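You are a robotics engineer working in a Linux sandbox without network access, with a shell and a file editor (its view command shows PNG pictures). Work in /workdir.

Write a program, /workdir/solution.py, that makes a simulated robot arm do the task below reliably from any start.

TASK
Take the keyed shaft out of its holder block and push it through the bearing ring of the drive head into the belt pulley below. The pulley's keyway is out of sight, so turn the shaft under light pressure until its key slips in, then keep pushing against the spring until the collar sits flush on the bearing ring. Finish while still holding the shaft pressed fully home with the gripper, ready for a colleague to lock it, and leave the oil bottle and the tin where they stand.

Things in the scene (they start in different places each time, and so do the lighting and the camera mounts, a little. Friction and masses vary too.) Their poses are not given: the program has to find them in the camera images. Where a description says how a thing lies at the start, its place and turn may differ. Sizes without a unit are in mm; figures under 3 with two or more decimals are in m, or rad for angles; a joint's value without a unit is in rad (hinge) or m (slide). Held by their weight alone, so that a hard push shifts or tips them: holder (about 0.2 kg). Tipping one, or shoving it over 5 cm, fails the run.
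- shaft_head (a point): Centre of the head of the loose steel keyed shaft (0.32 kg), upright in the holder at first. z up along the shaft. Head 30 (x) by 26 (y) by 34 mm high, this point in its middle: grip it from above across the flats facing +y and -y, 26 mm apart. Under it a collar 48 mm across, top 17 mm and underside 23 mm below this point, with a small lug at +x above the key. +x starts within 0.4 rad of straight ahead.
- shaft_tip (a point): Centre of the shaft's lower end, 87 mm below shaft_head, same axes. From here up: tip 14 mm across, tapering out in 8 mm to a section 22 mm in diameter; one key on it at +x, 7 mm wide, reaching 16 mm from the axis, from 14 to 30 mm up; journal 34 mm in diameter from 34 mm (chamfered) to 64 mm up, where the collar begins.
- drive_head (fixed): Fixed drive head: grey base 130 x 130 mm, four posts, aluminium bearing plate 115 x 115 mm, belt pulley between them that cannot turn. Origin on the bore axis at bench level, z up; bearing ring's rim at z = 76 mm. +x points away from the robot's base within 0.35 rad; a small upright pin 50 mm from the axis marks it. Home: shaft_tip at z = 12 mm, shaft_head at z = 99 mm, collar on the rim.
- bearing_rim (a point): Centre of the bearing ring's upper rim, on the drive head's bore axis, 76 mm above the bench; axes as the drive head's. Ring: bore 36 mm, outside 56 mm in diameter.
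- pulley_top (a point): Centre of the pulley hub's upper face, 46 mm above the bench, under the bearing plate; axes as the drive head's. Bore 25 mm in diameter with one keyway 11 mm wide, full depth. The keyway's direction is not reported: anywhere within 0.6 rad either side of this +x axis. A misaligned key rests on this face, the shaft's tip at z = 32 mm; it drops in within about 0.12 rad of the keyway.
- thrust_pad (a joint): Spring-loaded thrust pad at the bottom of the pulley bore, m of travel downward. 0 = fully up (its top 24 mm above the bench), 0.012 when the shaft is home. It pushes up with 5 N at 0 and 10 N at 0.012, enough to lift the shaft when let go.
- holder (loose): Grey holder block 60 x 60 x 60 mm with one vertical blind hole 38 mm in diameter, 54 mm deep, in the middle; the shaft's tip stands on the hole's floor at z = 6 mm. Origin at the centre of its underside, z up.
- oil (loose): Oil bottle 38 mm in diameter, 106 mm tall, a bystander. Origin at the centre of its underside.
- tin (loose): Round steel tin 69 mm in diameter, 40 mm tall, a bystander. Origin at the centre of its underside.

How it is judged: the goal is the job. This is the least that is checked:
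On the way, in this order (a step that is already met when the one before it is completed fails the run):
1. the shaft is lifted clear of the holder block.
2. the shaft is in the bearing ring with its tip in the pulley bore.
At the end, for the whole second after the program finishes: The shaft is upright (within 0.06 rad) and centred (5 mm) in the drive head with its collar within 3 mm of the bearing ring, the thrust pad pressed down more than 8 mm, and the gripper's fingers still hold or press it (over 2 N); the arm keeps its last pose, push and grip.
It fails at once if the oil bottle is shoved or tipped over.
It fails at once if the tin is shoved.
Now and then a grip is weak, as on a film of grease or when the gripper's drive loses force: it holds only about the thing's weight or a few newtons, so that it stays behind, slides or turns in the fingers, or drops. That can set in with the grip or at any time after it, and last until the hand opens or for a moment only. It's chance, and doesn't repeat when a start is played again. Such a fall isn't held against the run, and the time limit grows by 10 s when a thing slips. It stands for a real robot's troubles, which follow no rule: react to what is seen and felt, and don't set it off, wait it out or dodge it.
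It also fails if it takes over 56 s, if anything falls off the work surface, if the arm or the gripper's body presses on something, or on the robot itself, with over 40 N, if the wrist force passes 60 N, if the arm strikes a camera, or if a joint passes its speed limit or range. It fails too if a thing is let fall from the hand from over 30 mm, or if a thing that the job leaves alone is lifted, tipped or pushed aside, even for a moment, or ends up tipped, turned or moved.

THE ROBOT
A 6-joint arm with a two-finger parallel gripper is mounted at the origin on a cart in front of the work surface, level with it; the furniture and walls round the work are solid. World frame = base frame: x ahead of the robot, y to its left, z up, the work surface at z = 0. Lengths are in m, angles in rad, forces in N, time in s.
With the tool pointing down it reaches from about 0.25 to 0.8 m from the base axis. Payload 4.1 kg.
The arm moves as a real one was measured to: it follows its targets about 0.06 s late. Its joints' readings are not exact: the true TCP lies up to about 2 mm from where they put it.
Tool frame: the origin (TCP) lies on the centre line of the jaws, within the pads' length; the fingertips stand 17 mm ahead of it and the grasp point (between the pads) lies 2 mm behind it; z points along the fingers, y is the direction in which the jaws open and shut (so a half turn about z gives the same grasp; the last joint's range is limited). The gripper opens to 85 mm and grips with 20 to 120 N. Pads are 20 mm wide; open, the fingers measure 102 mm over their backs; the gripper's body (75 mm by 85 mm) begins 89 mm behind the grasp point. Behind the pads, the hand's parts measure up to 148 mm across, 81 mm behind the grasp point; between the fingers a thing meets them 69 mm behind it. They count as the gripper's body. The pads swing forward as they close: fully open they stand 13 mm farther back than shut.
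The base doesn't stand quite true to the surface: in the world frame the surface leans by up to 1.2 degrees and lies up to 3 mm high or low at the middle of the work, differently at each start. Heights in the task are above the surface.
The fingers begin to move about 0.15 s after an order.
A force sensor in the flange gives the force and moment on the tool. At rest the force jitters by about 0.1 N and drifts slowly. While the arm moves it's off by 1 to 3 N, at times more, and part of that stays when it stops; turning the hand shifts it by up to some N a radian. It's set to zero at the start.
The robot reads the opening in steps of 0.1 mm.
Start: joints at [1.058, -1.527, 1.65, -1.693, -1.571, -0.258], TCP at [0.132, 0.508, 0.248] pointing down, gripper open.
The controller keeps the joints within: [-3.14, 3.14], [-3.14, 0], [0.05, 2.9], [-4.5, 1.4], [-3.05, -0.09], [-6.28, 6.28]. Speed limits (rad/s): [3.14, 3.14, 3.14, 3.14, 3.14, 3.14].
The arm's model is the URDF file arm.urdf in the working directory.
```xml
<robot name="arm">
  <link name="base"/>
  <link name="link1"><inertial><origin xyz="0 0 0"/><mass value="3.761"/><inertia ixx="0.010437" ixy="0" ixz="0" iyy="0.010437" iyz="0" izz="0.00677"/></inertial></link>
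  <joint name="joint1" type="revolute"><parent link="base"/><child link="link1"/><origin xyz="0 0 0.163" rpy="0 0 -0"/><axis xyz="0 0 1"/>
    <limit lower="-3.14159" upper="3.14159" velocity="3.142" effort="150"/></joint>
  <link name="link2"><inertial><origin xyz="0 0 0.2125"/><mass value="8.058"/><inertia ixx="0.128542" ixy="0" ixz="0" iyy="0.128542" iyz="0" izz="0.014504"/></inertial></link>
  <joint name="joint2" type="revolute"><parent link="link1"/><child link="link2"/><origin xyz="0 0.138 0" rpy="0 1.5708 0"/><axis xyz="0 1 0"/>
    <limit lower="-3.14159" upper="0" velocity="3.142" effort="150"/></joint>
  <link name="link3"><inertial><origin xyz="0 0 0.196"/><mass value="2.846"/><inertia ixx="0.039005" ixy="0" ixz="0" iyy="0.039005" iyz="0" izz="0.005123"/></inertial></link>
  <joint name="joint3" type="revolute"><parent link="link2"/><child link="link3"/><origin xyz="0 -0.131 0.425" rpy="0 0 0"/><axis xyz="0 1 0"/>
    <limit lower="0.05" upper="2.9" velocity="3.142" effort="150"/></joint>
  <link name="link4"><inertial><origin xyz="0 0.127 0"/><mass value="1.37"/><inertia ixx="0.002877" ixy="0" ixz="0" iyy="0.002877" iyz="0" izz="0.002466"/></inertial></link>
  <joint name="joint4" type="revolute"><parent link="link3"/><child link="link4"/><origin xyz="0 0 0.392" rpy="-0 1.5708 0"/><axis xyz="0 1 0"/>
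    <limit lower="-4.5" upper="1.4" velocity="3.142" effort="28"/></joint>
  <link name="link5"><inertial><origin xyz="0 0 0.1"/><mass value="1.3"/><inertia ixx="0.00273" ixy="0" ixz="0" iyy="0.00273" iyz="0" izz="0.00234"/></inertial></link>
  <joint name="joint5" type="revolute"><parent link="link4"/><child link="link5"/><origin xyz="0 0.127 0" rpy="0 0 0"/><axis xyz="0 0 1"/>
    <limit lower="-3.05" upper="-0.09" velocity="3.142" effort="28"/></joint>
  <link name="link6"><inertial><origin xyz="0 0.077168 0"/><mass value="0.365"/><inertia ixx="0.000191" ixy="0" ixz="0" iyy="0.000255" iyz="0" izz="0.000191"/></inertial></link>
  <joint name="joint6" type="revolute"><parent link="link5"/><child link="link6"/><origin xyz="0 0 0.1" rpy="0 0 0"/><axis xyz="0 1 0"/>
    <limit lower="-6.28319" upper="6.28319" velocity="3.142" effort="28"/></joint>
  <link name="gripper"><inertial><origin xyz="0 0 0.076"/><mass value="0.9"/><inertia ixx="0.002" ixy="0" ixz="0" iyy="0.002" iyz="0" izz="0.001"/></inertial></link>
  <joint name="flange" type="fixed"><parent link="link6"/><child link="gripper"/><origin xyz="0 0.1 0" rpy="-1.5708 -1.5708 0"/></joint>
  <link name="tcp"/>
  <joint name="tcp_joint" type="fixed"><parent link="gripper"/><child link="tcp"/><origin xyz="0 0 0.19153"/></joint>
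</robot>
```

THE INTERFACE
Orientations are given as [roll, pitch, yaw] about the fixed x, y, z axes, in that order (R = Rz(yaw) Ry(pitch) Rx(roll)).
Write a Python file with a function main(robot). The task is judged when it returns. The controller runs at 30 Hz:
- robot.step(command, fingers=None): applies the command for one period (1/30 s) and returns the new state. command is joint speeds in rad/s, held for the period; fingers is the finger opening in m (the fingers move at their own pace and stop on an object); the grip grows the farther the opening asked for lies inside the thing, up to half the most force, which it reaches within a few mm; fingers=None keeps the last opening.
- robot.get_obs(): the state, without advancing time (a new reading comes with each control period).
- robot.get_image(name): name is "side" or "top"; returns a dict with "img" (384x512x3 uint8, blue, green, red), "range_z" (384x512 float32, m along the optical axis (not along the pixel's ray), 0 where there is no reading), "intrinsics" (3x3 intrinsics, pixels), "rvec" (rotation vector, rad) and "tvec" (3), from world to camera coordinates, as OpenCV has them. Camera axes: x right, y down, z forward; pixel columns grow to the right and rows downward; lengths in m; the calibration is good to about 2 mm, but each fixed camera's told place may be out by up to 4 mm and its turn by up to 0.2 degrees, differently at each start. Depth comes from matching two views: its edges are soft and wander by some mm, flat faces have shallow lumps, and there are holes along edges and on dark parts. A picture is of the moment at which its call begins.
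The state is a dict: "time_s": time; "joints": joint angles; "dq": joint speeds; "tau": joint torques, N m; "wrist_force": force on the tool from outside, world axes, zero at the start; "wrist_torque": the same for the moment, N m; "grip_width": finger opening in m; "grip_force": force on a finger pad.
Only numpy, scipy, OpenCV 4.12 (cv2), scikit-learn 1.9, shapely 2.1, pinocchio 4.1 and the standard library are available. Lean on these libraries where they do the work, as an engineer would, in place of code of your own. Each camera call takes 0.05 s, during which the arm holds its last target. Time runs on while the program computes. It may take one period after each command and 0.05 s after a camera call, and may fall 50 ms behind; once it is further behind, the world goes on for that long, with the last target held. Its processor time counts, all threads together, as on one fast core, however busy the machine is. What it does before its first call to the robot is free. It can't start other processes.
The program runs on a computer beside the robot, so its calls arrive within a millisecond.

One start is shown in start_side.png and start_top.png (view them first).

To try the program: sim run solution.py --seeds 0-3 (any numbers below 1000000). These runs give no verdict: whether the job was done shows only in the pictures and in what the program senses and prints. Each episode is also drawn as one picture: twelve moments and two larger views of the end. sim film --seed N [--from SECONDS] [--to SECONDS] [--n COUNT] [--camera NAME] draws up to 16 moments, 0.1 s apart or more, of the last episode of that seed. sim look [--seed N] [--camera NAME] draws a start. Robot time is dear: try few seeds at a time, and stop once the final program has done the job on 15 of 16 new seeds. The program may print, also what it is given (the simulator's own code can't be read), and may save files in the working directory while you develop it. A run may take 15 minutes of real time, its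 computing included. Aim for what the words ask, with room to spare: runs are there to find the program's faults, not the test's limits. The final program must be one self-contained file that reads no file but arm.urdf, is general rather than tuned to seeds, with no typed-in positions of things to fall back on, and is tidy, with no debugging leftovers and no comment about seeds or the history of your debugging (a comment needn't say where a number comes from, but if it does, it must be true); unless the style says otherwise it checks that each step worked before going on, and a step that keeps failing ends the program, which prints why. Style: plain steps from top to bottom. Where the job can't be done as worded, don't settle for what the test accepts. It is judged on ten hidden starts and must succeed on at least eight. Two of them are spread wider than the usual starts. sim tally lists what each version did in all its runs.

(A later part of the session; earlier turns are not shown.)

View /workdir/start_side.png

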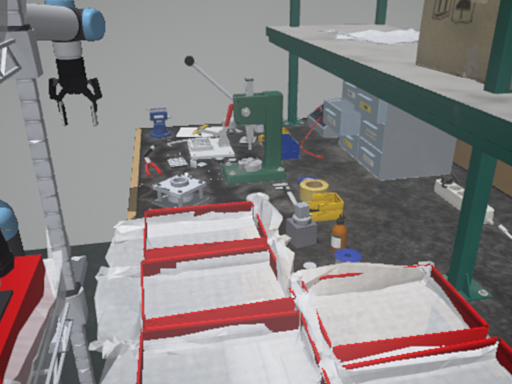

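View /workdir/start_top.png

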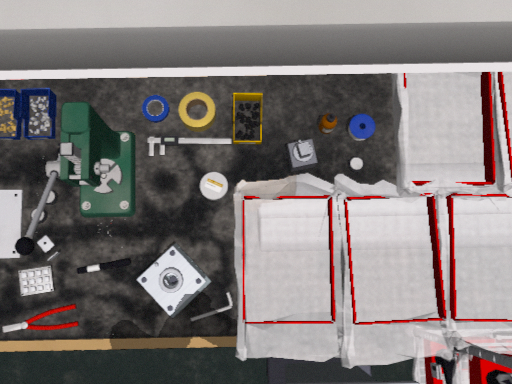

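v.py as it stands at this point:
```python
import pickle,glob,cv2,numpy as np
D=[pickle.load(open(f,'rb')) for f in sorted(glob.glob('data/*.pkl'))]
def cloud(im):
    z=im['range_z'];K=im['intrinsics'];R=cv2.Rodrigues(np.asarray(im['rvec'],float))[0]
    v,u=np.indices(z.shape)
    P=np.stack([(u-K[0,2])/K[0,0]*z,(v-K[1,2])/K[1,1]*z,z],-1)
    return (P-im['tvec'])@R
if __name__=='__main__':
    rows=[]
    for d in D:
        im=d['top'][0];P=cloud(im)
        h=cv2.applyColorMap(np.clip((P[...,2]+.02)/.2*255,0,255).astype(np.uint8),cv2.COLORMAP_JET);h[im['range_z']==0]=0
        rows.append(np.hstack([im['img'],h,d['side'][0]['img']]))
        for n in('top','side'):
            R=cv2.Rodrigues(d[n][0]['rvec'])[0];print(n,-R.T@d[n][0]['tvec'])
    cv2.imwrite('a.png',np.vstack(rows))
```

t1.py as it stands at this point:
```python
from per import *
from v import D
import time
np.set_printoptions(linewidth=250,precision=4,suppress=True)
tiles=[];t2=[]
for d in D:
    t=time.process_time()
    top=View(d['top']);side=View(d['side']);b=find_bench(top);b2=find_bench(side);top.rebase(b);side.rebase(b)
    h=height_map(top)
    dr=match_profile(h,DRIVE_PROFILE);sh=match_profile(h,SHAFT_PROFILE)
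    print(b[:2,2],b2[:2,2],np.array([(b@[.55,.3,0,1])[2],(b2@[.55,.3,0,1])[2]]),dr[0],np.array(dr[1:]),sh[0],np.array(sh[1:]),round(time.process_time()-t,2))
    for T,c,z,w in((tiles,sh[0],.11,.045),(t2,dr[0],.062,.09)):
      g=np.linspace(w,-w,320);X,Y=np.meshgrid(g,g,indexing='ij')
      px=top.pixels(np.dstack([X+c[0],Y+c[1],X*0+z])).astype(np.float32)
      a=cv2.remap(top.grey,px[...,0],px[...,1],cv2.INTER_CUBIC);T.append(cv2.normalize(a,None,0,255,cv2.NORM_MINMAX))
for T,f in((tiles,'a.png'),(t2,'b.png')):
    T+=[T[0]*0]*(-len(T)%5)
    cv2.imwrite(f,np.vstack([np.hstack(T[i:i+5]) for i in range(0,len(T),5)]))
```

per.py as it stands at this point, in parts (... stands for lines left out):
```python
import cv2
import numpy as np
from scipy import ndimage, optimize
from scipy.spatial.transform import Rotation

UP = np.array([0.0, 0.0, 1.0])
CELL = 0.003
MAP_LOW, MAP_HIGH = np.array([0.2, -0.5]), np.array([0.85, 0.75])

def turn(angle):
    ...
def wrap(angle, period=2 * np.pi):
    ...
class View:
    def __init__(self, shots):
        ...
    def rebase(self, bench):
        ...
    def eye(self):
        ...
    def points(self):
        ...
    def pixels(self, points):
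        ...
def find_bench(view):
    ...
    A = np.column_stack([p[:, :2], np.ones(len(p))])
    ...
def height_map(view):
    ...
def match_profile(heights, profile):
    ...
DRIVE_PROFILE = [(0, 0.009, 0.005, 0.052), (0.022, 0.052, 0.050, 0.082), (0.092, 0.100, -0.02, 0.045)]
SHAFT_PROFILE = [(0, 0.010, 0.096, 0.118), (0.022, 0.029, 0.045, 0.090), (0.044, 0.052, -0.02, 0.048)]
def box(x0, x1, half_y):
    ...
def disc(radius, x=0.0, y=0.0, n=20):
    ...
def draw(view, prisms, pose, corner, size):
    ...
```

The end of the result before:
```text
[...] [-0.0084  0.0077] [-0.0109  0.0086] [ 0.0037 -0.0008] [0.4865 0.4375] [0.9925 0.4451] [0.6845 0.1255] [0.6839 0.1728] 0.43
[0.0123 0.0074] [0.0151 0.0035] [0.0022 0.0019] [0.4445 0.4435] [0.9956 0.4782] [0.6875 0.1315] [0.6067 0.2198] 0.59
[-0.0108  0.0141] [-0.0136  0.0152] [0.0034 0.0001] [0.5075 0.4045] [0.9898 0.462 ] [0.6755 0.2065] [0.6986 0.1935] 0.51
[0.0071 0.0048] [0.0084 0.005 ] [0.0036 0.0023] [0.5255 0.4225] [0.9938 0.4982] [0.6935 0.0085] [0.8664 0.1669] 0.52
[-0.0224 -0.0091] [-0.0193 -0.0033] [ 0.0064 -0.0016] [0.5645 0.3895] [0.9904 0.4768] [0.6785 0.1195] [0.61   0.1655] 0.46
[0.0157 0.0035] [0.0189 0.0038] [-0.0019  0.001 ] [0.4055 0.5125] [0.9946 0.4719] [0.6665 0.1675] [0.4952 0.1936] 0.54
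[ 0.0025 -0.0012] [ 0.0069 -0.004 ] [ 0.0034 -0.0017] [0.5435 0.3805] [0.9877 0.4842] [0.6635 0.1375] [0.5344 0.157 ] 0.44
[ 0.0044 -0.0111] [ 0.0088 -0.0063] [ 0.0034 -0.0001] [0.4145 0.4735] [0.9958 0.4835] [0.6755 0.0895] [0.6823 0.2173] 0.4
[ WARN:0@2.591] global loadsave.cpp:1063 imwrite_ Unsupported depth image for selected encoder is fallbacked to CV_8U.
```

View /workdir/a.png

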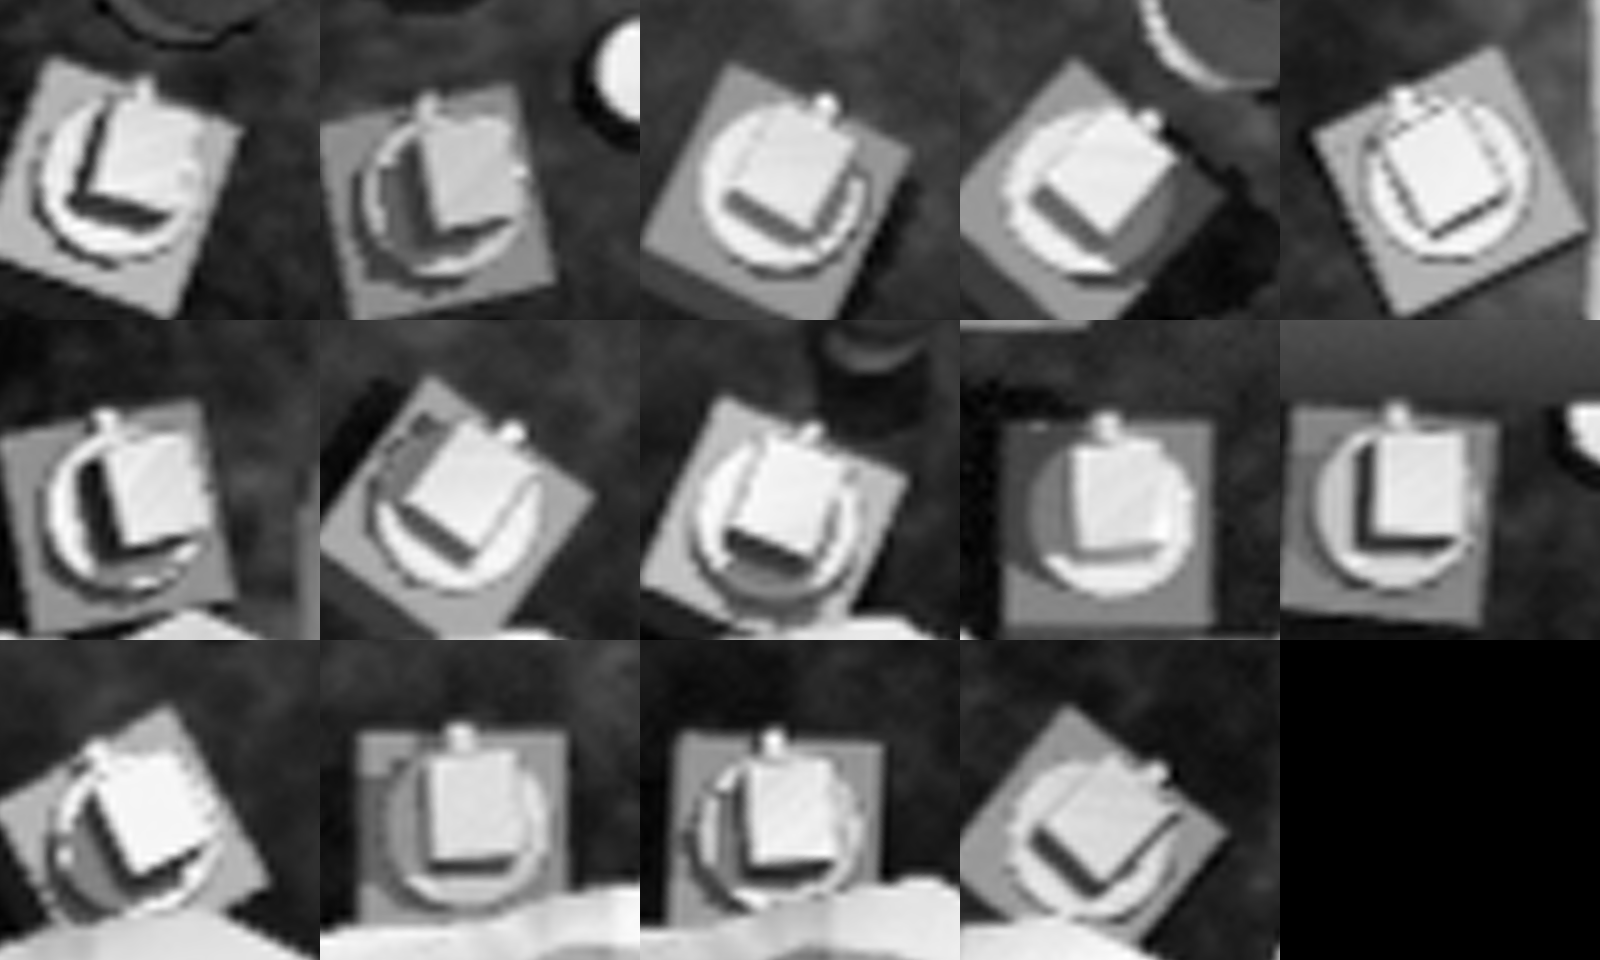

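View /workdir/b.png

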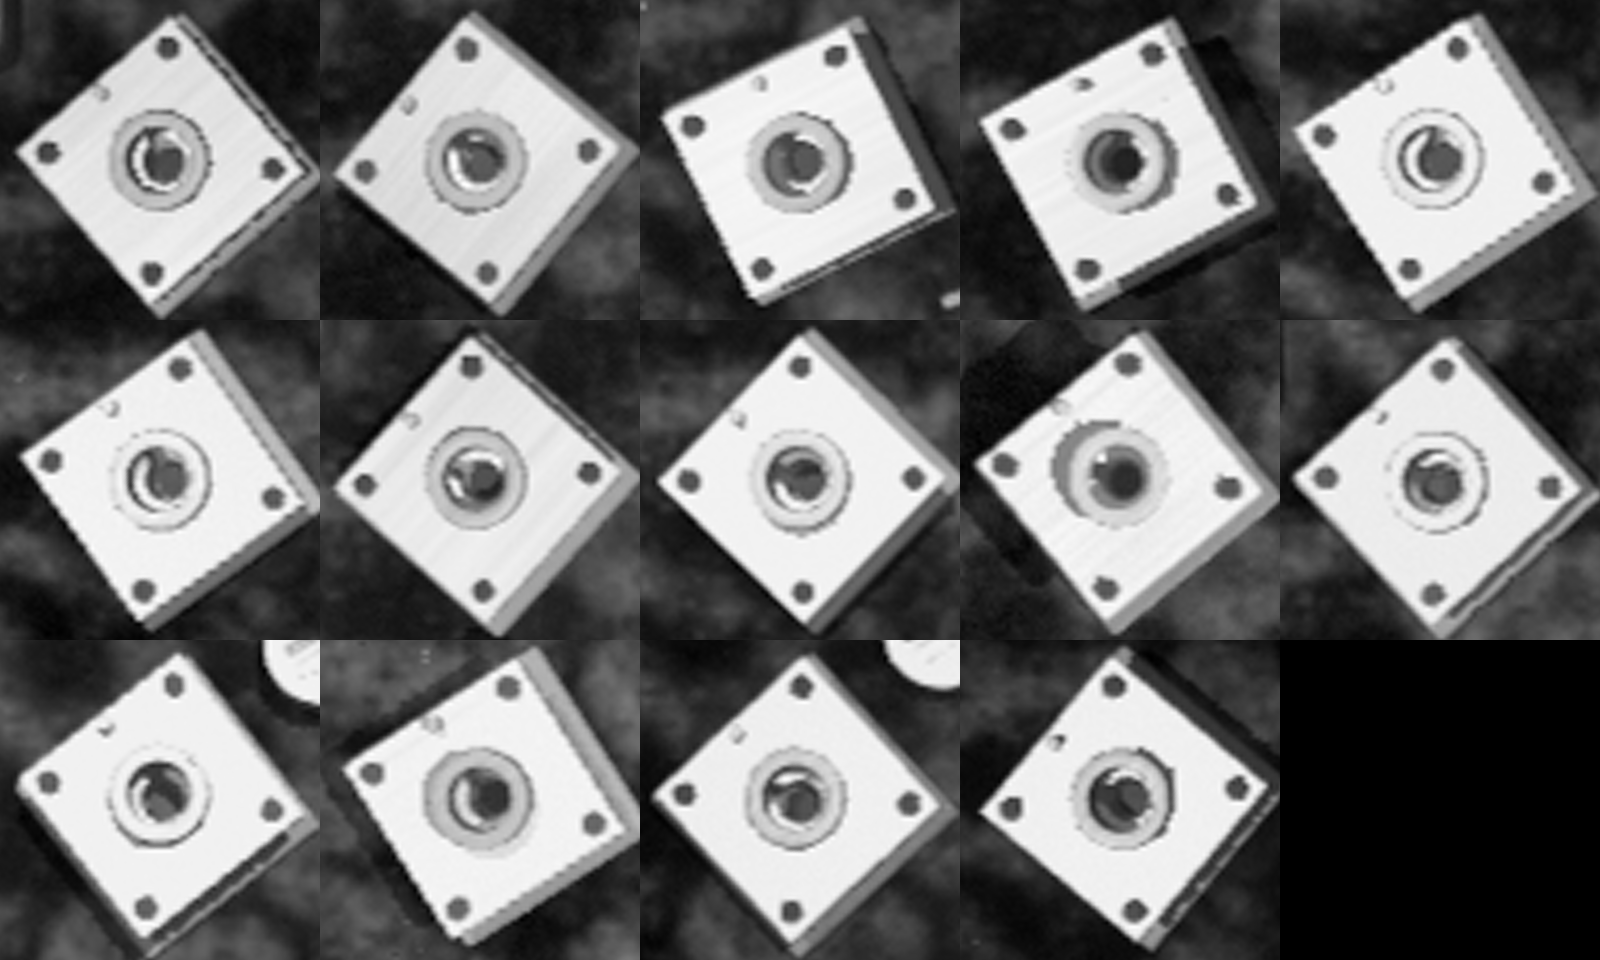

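```bash
cd /workdir; python - <<'E'
s=open('per.py').read()
s=s[:s.index('ZOOM=4')]
s=s.replace('import numpy as np','import numpy as np\nimport shapely')
s+='''
def sample(image, pixels):
    return ndimage.map_coordinates(image, [pixels[..., 1], pixels[..., 0]], order=1, mode="nearest")

def place(outline, xy, yaw, z):
    return np.column_stack([outline, np.zeros(len(outline))]) @ turn(yaw).T + [xy[0], xy[1], z]

def rim_points(outline, step=0.002):
    """Points along a counter-clockwise outline, each with a twin just inside and just outside it."""
    ring = shapely.get_coordinates(shapely.segmentize(shapely.LinearRing(outline), step))
    along = np.diff(ring, axis=0)
    outward = along[:, ::-1] * [1, -1] / np.linalg.norm(along, axis=1, keepdims=True)
    middle = ring[:-1] + along / 2
    return middle - 0.0015 * outward, middle + 0.0015 * outward

HEAD = box(-0.015, 0.015, 0.013)
HEAD_RIM, COLLAR_RIM, LUG_RIM = rim_points(HEAD), rim_points(disc(0.024)), rim_points(box(0.023, 0.030, 0.003), 0.001)

def shaft_edges(view, xy, yaw, z):
    """Pixel pairs (lighter side, darker side) across the visible edges of a shaft with its head's centre at height z."""
    top, foot = z + 0.017, z - 0.017
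    head = shapely.MultiPoint(view.pixels(np.vstack([place(HEAD, xy, yaw, h) for h in (top, foot)]))).convex_hull
    pairs = [np.stack([view.pixels(place(p, xy, yaw, top)) for p in HEAD_RIM])]
    for rim in (HEAD_RIM[::-1], COLLAR_RIM, LUG_RIM):
        pair = np.stack([view.pixels(place(p, xy, yaw, foot)) for p in rim])
        pairs.append(pair[:, ~shapely.contains_xy(head, *pair[0].T)])
    return np.concatenate(pairs, axis=1)

def contrast(view, pairs):
    light, dark = sample(view.grey, pairs[0]), sample(view.grey, pairs[1])
    return np.tanh(4 * (light - dark) / (light + dark + 1)).mean(axis=-1)

def fit_shaft(view, xy, z, yaws):
    offsets = np.mgrid[-7:8, -7:8].reshape(2, -1).T * 0.001
    shifts = view.pixels(place(offsets, xy, 0, z)) - view.pixels(np.r_[xy, z])
    scores = np.array([contrast(view, shaft_edges(view, xy, yaw, z)[:, None] + shifts[:, None]) for yaw in yaws])
    i, j = np.unravel_index(scores.argmax(), scores.shape)
    start = np.r_[xy + offsets[j], yaws[i]]
    fit = optimize.minimize(lambda p: -contrast(view, shaft_edges(view, p[:2], p[2], z)), start, method="Nelder-Mead",
        options={"initial_simplex": start + np.vstack([np.zeros(3), np.diag([0.001, 0.001, 0.05])]), "maxfev": 60})
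    far=abs(wrap(yaws-yaws[i]))>.6
    return fit.x[:2], fit.x[2], -fit.fun, scores[far].max()

def fit_drive(view, xy):
    corners = box(-0.045, 0.045, 0.045)
    soft = cv2.GaussianBlur(view.grey, (0, 0), 1.3)
    def shade(p):
        return sample(soft, view.pixels(place(corners, p[:2], p[2], 0.066))).mean()
    def spot(p):
        ring=(corners[:,None]+disc(0.010,n=8)).reshape(-1,2)
        return shade(p)-sample(soft, view.pixels(place(ring, p[:2], p[2], 0.066))).mean()
    start = min((np.r_[xy, yaw] for yaw in np.arange(0, np.pi / 2, 0.03)), key=spot)
    fit = optimize.minimize(spot, start, method="Nelder-Mead",
        options={"initial_simplex": start + np.vstack([np.zeros(3), np.diag([0.002, 0.002, 0.03])]), "maxfev": 80})
    xy, yaw = fit.x[:2], fit.x[2]
    pin = np.mgrid[0.046:0.0541:0.001, -0.005:0.0051:0.001].reshape(2, -1).T
    marks=[sample(view.grey, view.pixels(place(pin, xy, yaw + k * np.pi / 2, 0.068))).std() for k in range(4)]
    return xy,yaw,fit.fun,np.array(marks)
'''
open('per.py','w').write(s)
E
cat > t1.py <<'E'
from per import *
from v import D
import time
np.set_printoptions(linewidth=250,precision=4,suppress=True)
tiles=[];t2=[]
for d in D:
    top=View(d['top']);side=View(d['side']);b=find_bench(top);top.rebase(b);side.rebase(b)
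    h=height_map(top)
    dr=match_profile(h,DRIVE_PROFILE);sh=match_profile(h,SHAFT_PROFILE)
    t=time.process_time()
    f=fit_shaft(top,sh[0],.093,np.arange(-3.1,3.15,.1))
    g=fit_drive(top,dr[0])
    ps=side.points();m=(np.linalg.norm(ps[:,:2]-f[0],axis=1)<.03)&(ps[:,2]>.09)&(ps[:,2]<.12)
    pt=top.points();r=np.linalg.norm(pt[:,:2]-g[0],axis=1)
    print((f[0]-sh[0])*1000,np.array(f[1:]),'|',(g[0]-dr[0])*1000,np.array(g[1:3]),g[3],round(time.process_time()-t,2),np.median(pt[(r>.036)&(r<.05),2]).round(4),((ps[m].mean(0)[:2]-f[0])*1000).round(1))
    for T,V,c,z,w in((tiles,top,f[0],.11,.045),(t2,side,f[0],.11,.045)):
      c0=np.rint(V.pixels(np.r_[c,.085])).astype(int)-20
      a=cv2.resize(V.grey[c0[1]:c0[1]+40,c0[0]:c0[0]+40],None,fx=8,fy=8,interpolation=cv2.INTER_CUBIC)
      a=cv2.cvtColor(cv2.normalize(a,None,0,255,cv2.NORM_MINMAX).astype(np.uint8),cv2.COLOR_GRAY2BGR)
      for p in shaft_edges(V,f[0],f[1],.093).mean(0): cv2.circle(a,tuple(np.rint((p-c0+.5)*8-.5).astype(int).tolist()),1,(0,0,255),-1)
      T.append(a)
for T,f in((tiles,'a.png'),(t2,'b.png')):
    T+=[T[0]*0]*(-len(T)%5)
    cv2.imwrite(f,np.vstack([np.hstack(T[i:i+5]) for i in range(0,len(T),5)]))
E
python t1.py
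```

View /workdir/a.png

View /workdir/b.png

```text
[2.5103 3.2764] [-0.26    0.5227  0.4316] | [-0.7148 -0.7051] [  0.7176 -85.0217] [14.2427  1.4805  1.8905  1.0849] 0.61 0.0603 [ 0. -2.]
[-3.1617  2.0773] [0.2116 0.5124 0.4305] | [-0.3068  1.071 ] [  0.8745 -64.5453] [13.4489  1.2659  1.2184  0.9167] 0.65 0.0589 [  2.1 -15.8]
[-0.4486  1.4228] [-0.5047  0.4204  0.3604] | [-1.4607 -0.0499] [  0.4589 -96.5955] [18.7332  1.1583  1.32    2.0061] 0.72 0.0594 [-6.6 -5.7]
[-2.1284  2.5931] [-0.6963  0.4197  0.3599] | [-1.1995 -0.7762] [  0.493 -88.678] [34.2503  2.3839  1.2436  2.4877] 0.58 0.0598 [-6.1 -5.5]
[-1.3773 -0.9227] [0.5136 0.3178 0.2568] | [0.2989 2.6729] [  0.5667 -84.3234] [13.5974  1.1535  0.5696  0.8429] 0.57 0.0588 [ -5.3 -10. ]
[-1.9187  0.7718] [0.2393 0.544  0.4558] | [ 0.3287 -1.7595] [  0.6218 -70.3135] [13.8991  2.0751  0.5523  0.6849] 0.74 0.0599 [-0.1 -5. ]
[-0.3356  2.2987] [-0.6428  0.4707  0.3575] | [0.4037 0.4334] [  0.8364 -88.2327] [14.4885  1.0771  1.8097  1.9755] 0.59 0.0583 [ -3.  -16.2]
[-3.7687  2.5649] [-0.3177  0.4175  0.3112] | [-0.0882 -1.549 ] [  0.8064 -88.5018] [19.0668  0.8922  0.6884  0.5237] 0.51 0.0591 [-9.6 -4.2]
[-3.6991  0.5792] [0.083  0.457  0.3756] | [1.4984 0.9474] [  0.6842 -59.8871] [13.0705  2.6263  1.1242  0.7342] 0.5 1.1652 [ -2.2 -10. ]
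[-0.6123  5.5077] [-0.0172  0.6058  0.4987] | [-1.9113  0.4972] [  0.7452 -68.0085] [19.8763  0.5814  0.8464  0.9117] 0.54 0.0597 [-4.6 -5.3]
[-2.3614  1.5462] [0.4842 0.4882 0.4071] | [ 1.2592 -0.5514] [  0.6599 -85.1549] [29.1737  1.1631  1.0693  0.4462] 0.5 0.058 [-10.9  -7. ]
[-1.0637  1.8437] [0.0826 0.4752 0.3716] | [ 0.8315 -2.6818] [  0.5609 -72.4577] [12.8127  1.7495  0.5354  0.4167] 0.59 0.06 [-5.3 -8.5]
[-2.8075  2.4234] [0.0705 0.4439 0.3498] | [0.0143 1.2729] [  0.7499 -68.8116] [12.0041  0.8137  1.1535  0.572 ] 0.52 1.1973 [ 1.2 -0.9]
[-3.9374  3.0945] [-0.805   0.3848  0.2882] | [ 0.9734 -3.1141] [  0.8795 -77.7557] [25.5902  0.7246  0.7296  1.0946] 0.53 0.0593 [-0.6 -4.3]
```

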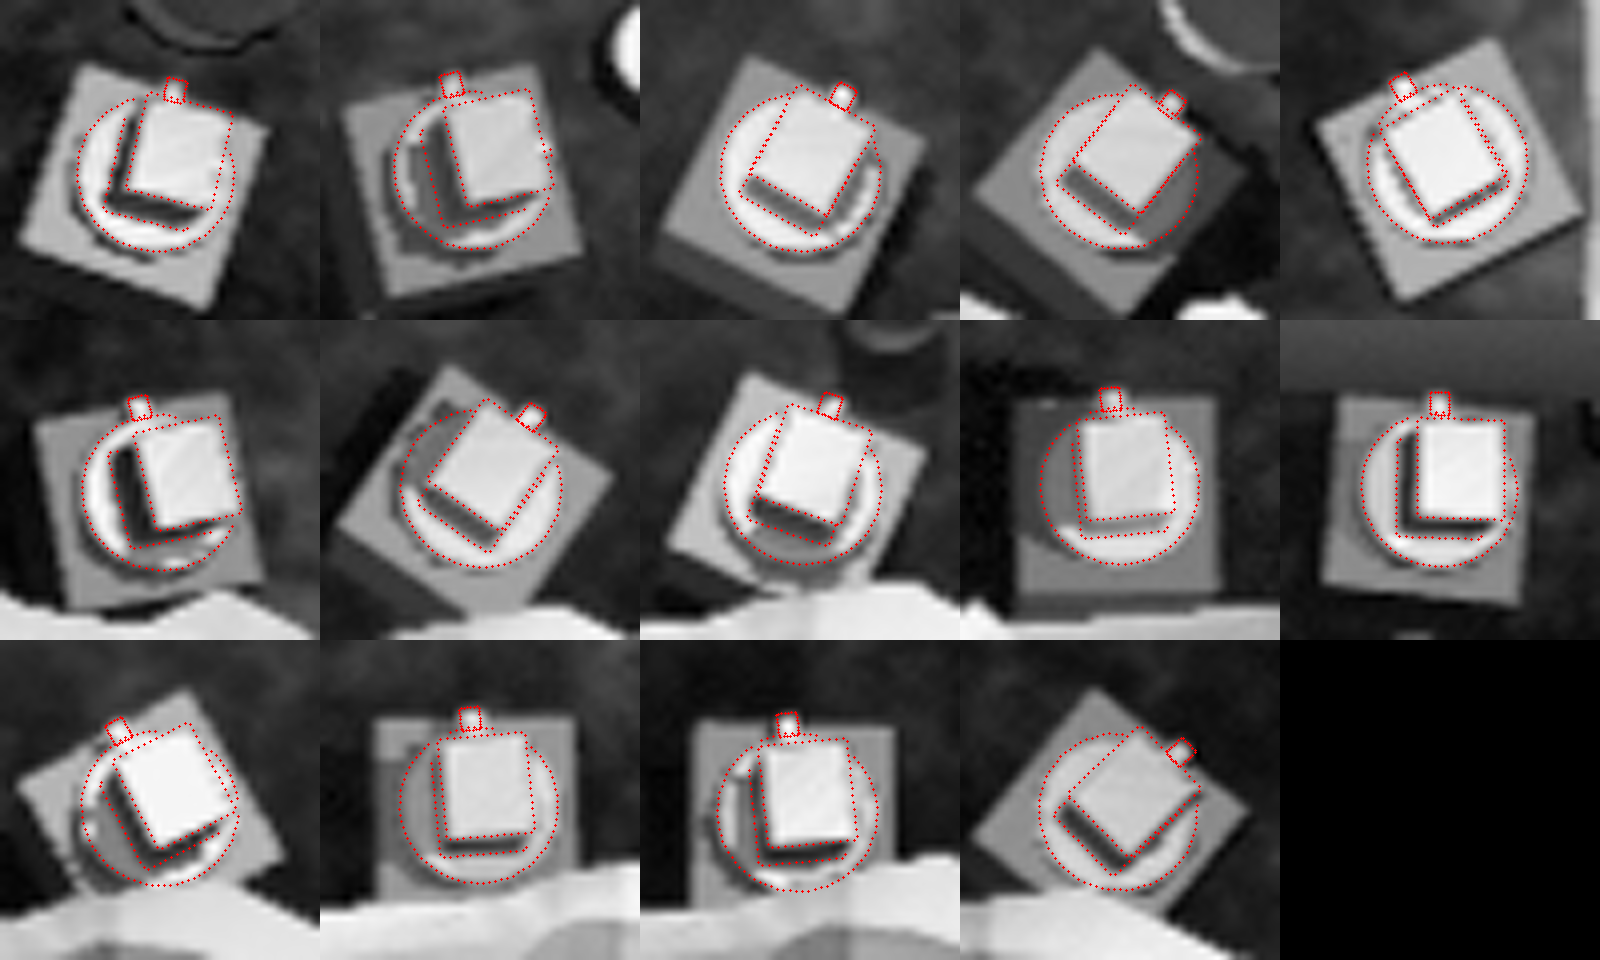

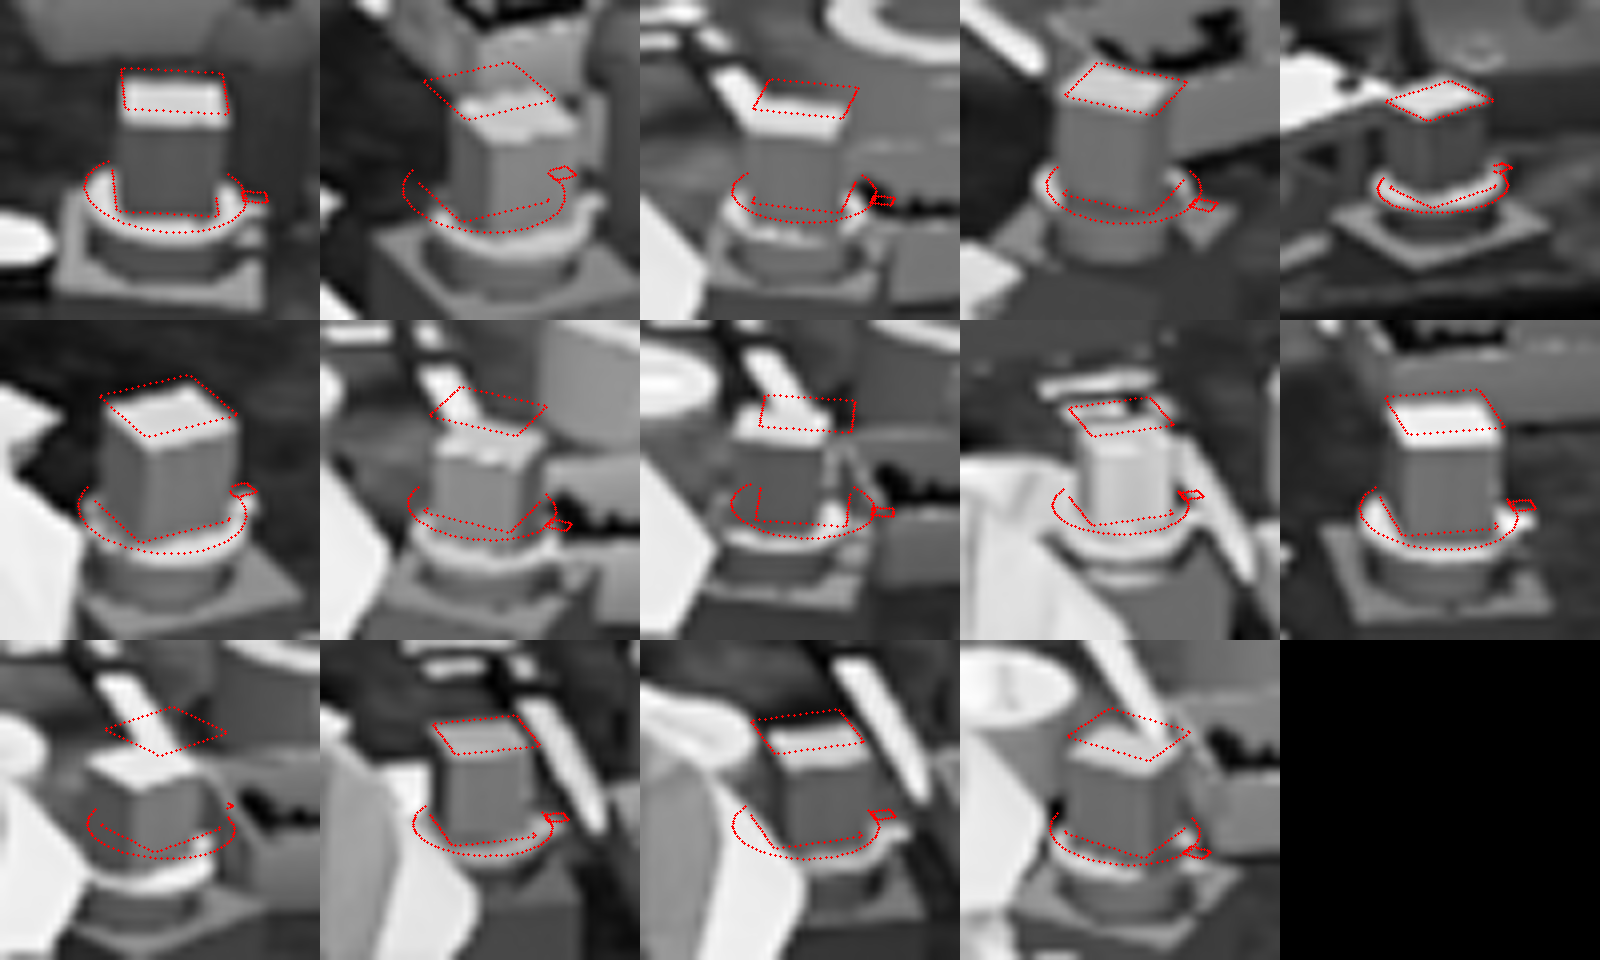

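```bash
cd /workdir; mkdir -p logs; cat > arm_part.py <<'E'
import pinocchio as pin
DT = 1 / 30
class Arm:
    def __init__(self, robot, model, bench):
        self.robot, self.model, self.data = robot, model, model.createData()
        self.frame = model.getFrameId("tcp")
        self.bench = pin.SE3(bench)
        self.state = robot.get_obs()
        self.q = np.array(self.state["joints"])
        self.target = self.pose()
        self.zero = np.zeros(3)
    def pose(self):
        pin.framesForwardKinematics(self.model, self.data, np.asarray(self.state["joints"]))
        tcp = self.bench.actInv(self.data.oMf[self.frame])
        return np.r_[tcp.translation, np.arctan2(tcp.rotation[1, 0], tcp.rotation[0, 0])]
    def step(self, target, fingers=None):
        goal = self.bench * pin.SE3(turn(target[3]) @ np.diag([1.0, -1, -1]), np.array(target[:3]))
        q = self.q.copy()
        for _ in range(2):
            J = pin.computeFrameJacobian(self.model, self.data, q, self.frame)
            pin.framesForwardKinematics(self.model, self.data, q)
            q += np.linalg.solve(J, pin.log6(self.data.oMf[self.frame].actInv(goal)).vector)
        speed = np.clip((q - self.q) / DT, -2.5, 2.5)
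        self.q = self.q + speed * DT
        self.target = np.array(target)
        self.state = self.robot.step(speed, fingers)
    def force(self):
        return self.bench.rotation.T @ self.state["wrist_force"] - self.zero
    def wait(self, t, fingers=None):
        for _ in range(round(t / DT)): self.step(self.target, fingers)
    def tare(self):
        self.wait(0.15)
        f=[]
        for _ in range(4):
            self.step(self.target); f.append(self.force())
        self.zero = self.zero + np.mean(f, axis=0)
    def move(self, goal, speed=0.35, fingers=None):
        start = self.target; d = np.array(goal) - start
        T = max(np.linalg.norm(d[:3]) / speed, abs(d[3]) / 1.2, np.sqrt(np.linalg.norm(d[:3])*5.8/1.5), 0.2)
        n = int(np.ceil(T / DT))
        for s in np.arange(1, n + 1) / n:
            self.step(start + d * s**3 * (10 - 15 * s + 6 * s * s), fingers)
    def touch(self, direction, reach, speed, limit):
        d = np.r_[direction, 0]
        for _ in range(int(reach / speed / DT)):
            self.step(self.target + d * speed * DT)
            if -self.force() @ direction > limit: return True
        return False
E
cat per.py arm_part.py > exp.py; cat >> exp.py <<'E'
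import pickle,os
def main(robot):
    model=pin.buildModelFromUrdf('arm.urdf')
    shots=[robot.get_image('top') for _ in range(4)]
    top=View(shots);b=find_bench(top);top.rebase(b);h=height_map(top)
    sxy,syaw,*_=fit_shaft(top,match_profile(h,SHAFT_PROFILE)[0],.093,np.arange(-1.2,1.25,.1))
    dxy,dyaw,*_=fit_drive(top,match_profile(h,DRIVE_PROFILE)[0])
    arm=Arm(robot,model,b);L=[];tag=['']
    st=arm.step
    def step(t,f=None):
        st(t,f);s=arm.state
        L.append((tag[0],s['time_s'],arm.target.copy(),arm.pose(),np.array(s['wrist_force']),np.array(s['wrist_torque']),s['grip_width'],s['grip_force'],arm.q-s['joints']))
    arm.step=step
    def T(n): tag[0]=n;print(n,round(arm.state['time_s'],2),arm.pose().round(4),arm.force().round(2),arm.state['grip_width'],round(arm.state['grip_force'],1))
    try:
        print(sxy,syaw,dxy,dyaw);T('go')
        flip=np.pi*np.round((arm.target[3]-syaw)/np.pi);syaw+=flip;dyaw+=flip
        arm.move([*sxy,.19,syaw],fingers=.046);arm.move([*sxy,.135,syaw]);arm.tare();T('down')
        arm.touch(-UP,.033,.03,5);arm.tare();T('grip')
        for w in np.linspace(.046,.02,20): arm.step(arm.target,w)
        arm.wait(.5);T('loose');arm.wait(.5,.029);arm.tare();T('collar')
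        arm.touch(-UP,.02,.008,3);arm.wait(.3);T('collar2');z0=arm.pose()[2]
        arm.move(arm.target+[0,0,.0005,0]);arm.wait(.6,.015);arm.tare();T('lift')
        arm.move([*sxy,z0+.075,syaw],.1);arm.wait(.3);T('lift2');arm.move([*sxy,.235,syaw]);T('carry')
        arm.move([*dxy,.235,dyaw]);arm.move([*dxy,z0+.08,dyaw]);arm.tare();T('enter')
        arm.touch(-UP,.020,.015,3);arm.tare()
        c=arm.target.copy();R=turn(dyaw-flip)
        for ax in(1,0):
            P=[]
            for sg in(1,-1):
                T(f'probe{ax}{sg}');arm.touch(R[:,ax]*sg,.02,.008,2.5);P.append(arm.pose());arm.wait(.3);T('back');arm.move(c);arm.tare()
            print('span',np.linalg.norm(P[0]-P[1]));c[:2]=(P[0][:2]+P[1][:2])/2;arm.move(c)
        print('off',c[:2]-dxy);arm.tare();T('insert')
        arm.touch(-UP,.04,.012,5);arm.wait(.5);T('turn')
        for sg,n in((1,45),(-1,90)):
          for i in range(n):
            f=arm.force();arm.step(arm.target+np.r_[np.clip(f[:2]*.0005,-.005,.005),np.clip((f[2]-6)*.001,-.01,.01),.45*sg]*DT)
            if arm.pose()[2]<z0+.022:break
          else: continue
          break
        T('home');arm.touch(-UP,.025,.008,22);arm.wait(1);T('end');print(z0)
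    finally:
        pickle.dump(L,open(f'logs/exp{os.getpid()}.pkl','wb'));print(os.getpid())
E
sim run exp.py --seeds 2
```

```text
seed 2: ran (35.08 s, 0.22 s of it while the program computed)
  peaks (forces smoothed over 0.04 s; joint_speed as a share of its limit): {'wrist_N': 22.84, 'joint_speed': 0.71}
  printed:
    [0.69138166 0.05310816] -0.6969996533414863 [0.46429561 0.4067303 ] 0.49310644810408966
    go 0.42 [0.1335 0.5119 0.2446 1.316 ] [ 0.24  0.02 -0.09] 0.085371 0.0
    down 3.25 [0.6914 0.0531 0.135  2.4446] [-0.04 -0.2  -0.01] 0.046046000000000004 0.0
    grip 4.62 [0.6914 0.0531 0.102  2.4446] [ 0.12 -0.01 -0.01] 0.046046000000000004 0.0
    loose 5.78 [0.6915 0.053  0.1024 2.4445] [-2.3  -0.42  4.97] 0.022451000000000002 59.5
    collar 6.55 [0.6914 0.0531 0.102  2.4446] [ 0.24  0.09 -0.14] 0.029029000000000003 0.1
    collar2 8.48 [0.6916 0.0529 0.0895 2.4445] [-1.66 -1.27  5.26] 0.029029000000000003 3.3
    lift 9.55 [0.6917 0.053  0.0902 2.4446] [0.04 0.04 0.07] 0.023309 61.3
    lift2 10.62 [0.6912 0.0531 0.1642 2.4446] [  1.32   0.12 -10.62] 0.023309 60.2
    carry 11.15 [0.6916 0.0531 0.2344 2.4446] [ 1.18  0.88 -9.2 ] 0.023309 60.3
    enter 13.25 [ 0.4642  0.4067  0.1692 -2.6485] [-0.28  0.12  0.42] 0.023309 60.2
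    probe11 14.85 [ 0.4641  0.4066  0.1492 -2.6485] [-0.15  0.06 -0.  ] 0.023309 60.2
    back 16.52 [ 0.4592  0.4158  0.1492 -2.6488] [ 1.29 -3.8   0.62] 0.023309 59.9
    probe1-1 17.02 [ 0.4642  0.4066  0.1492 -2.6485] [0.12 0.01 0.14] 0.023309 60.3
    back 18.05 [ 0.4666  0.402   0.1492 -2.6481] [-2.05  3.81  0.23] 0.023309 60.6
    span 0.015355782429657142
    probe01 18.72 [ 0.463   0.4084  0.1492 -2.6485] [ 0.1   0.15 -0.23] 0.023309 60.2
    back 19.92 [ 0.4688  0.4121  0.1491 -2.6484] [-2.82 -1.49  0.27] 0.023309 60.3
    probe0-1 20.38 [ 0.4628  0.4088  0.1492 -2.6485] [-0.2  -0.1   0.03] 0.023309 60.2
    back 21.78 [ 0.4554  0.4048  0.1495 -2.6485] [ 3.71  2.12 -0.4 ] 0.023309 60.2
    span 0.014828502020094747
    off [-0.00216857  0.00172674]
    insert 22.72 [ 0.462   0.4084  0.1492 -2.6485] [ 0.24  0.18 -0.34] 0.023309 60.2
    turn 26.05 [ 0.4623  0.4086  0.116  -2.6484] [-1.54 -0.51 10.01] 0.023309 61.3
    home 30.55 [0.4622 0.4083 0.1125 2.9837] [1.82 0.2  0.34] 0.023309 60.1
    end 33.78 [0.463  0.4083 0.0961 2.9595] [-4.36 -6.49 24.32] 0.023309 62.9
    0.08952613615646128
    1827
seed 2 drawn, picture: /workdir/pics/film_15_2.png
1 run
```

```bash
cd /workdir; cat > plot.py <<'E'
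import pickle,sys,cv2,numpy as np
def plot(t,panels,tags,f):
    W=1800;H=190;im=np.full((H*len(panels),W,3),255,np.uint8)
    X=60+(t-t[0])/(t[-1]-t[0])*(W-70)
    for k,(n,Y) in enumerate(panels):
        Y=np.asarray(Y,float).reshape(len(t),-1);lo,hi=Y.min(),Y.max()+1e-9
        for v in np.linspace(lo,hi,5):
            y=int(k*H+H-10-(v-lo)/(hi-lo)*(H-25));cv2.line(im,(60,y),(W,y),(225,225,225));cv2.putText(im,f'{v:.3g}',(0,y+4),0,.4,(0,0,0))
        for j in range(Y.shape[1]):
            cv2.polylines(im,[np.c_[X,k*H+H-10-(Y[:,j]-lo)/(hi-lo)*(H-25)].astype(np.int32)],False,[(0,0,220),(0,150,0),(220,0,0),(0,0,0),(200,0,200),(0,180,180)][j],1,cv2.LINE_AA)
        cv2.putText(im,n,(65,k*H+14),0,.5,(0,0,0))
    for s in range(int(t[0])+1,int(t[-1])+1):
        x=int(np.interp(s,t,X));cv2.line(im,(x,0),(x,im.shape[0]),(235,235,235));cv2.putText(im,str(s),(x,im.shape[0]-2),0,.4,(0,0,0))
    for i in range(1,len(t)):
        if tags[i]!=tags[i-1]: cv2.putText(im,tags[i],(int(X[i]),28+12*(i%3)),0,.4,(0,0,0))
    cv2.imwrite(f,im)
if __name__=='__main__':
    L=pickle.load(open(sys.argv[1],'rb'))
    if len(sys.argv)>2: L=[l for l in L if float(sys.argv[2])<=l[1]<=float(sys.argv[3])]
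    C=[np.array(c) for c in zip(*L)]
    plot(C[1],[('F',C[4]),('M',C[5]),('z',np.clip(np.c_[C[2][:,2],C[3][:,2]],0,.25)*1000),('err mm',np.clip((C[2]-C[3])[:,:3]*1000,-3,3)),('yaw',np.unwrap(C[3][:,3])),('xy',np.clip((C[3][:,:2]-C[3][-1,:2])*1000,-15,15)),('grip',np.c_[C[6]*1000,C[7]])],C[0],'a.png')
E
python plot.py logs/exp1827.pkl
```

View /workdir/a.png

View /workdir/pics/film_15_2.png

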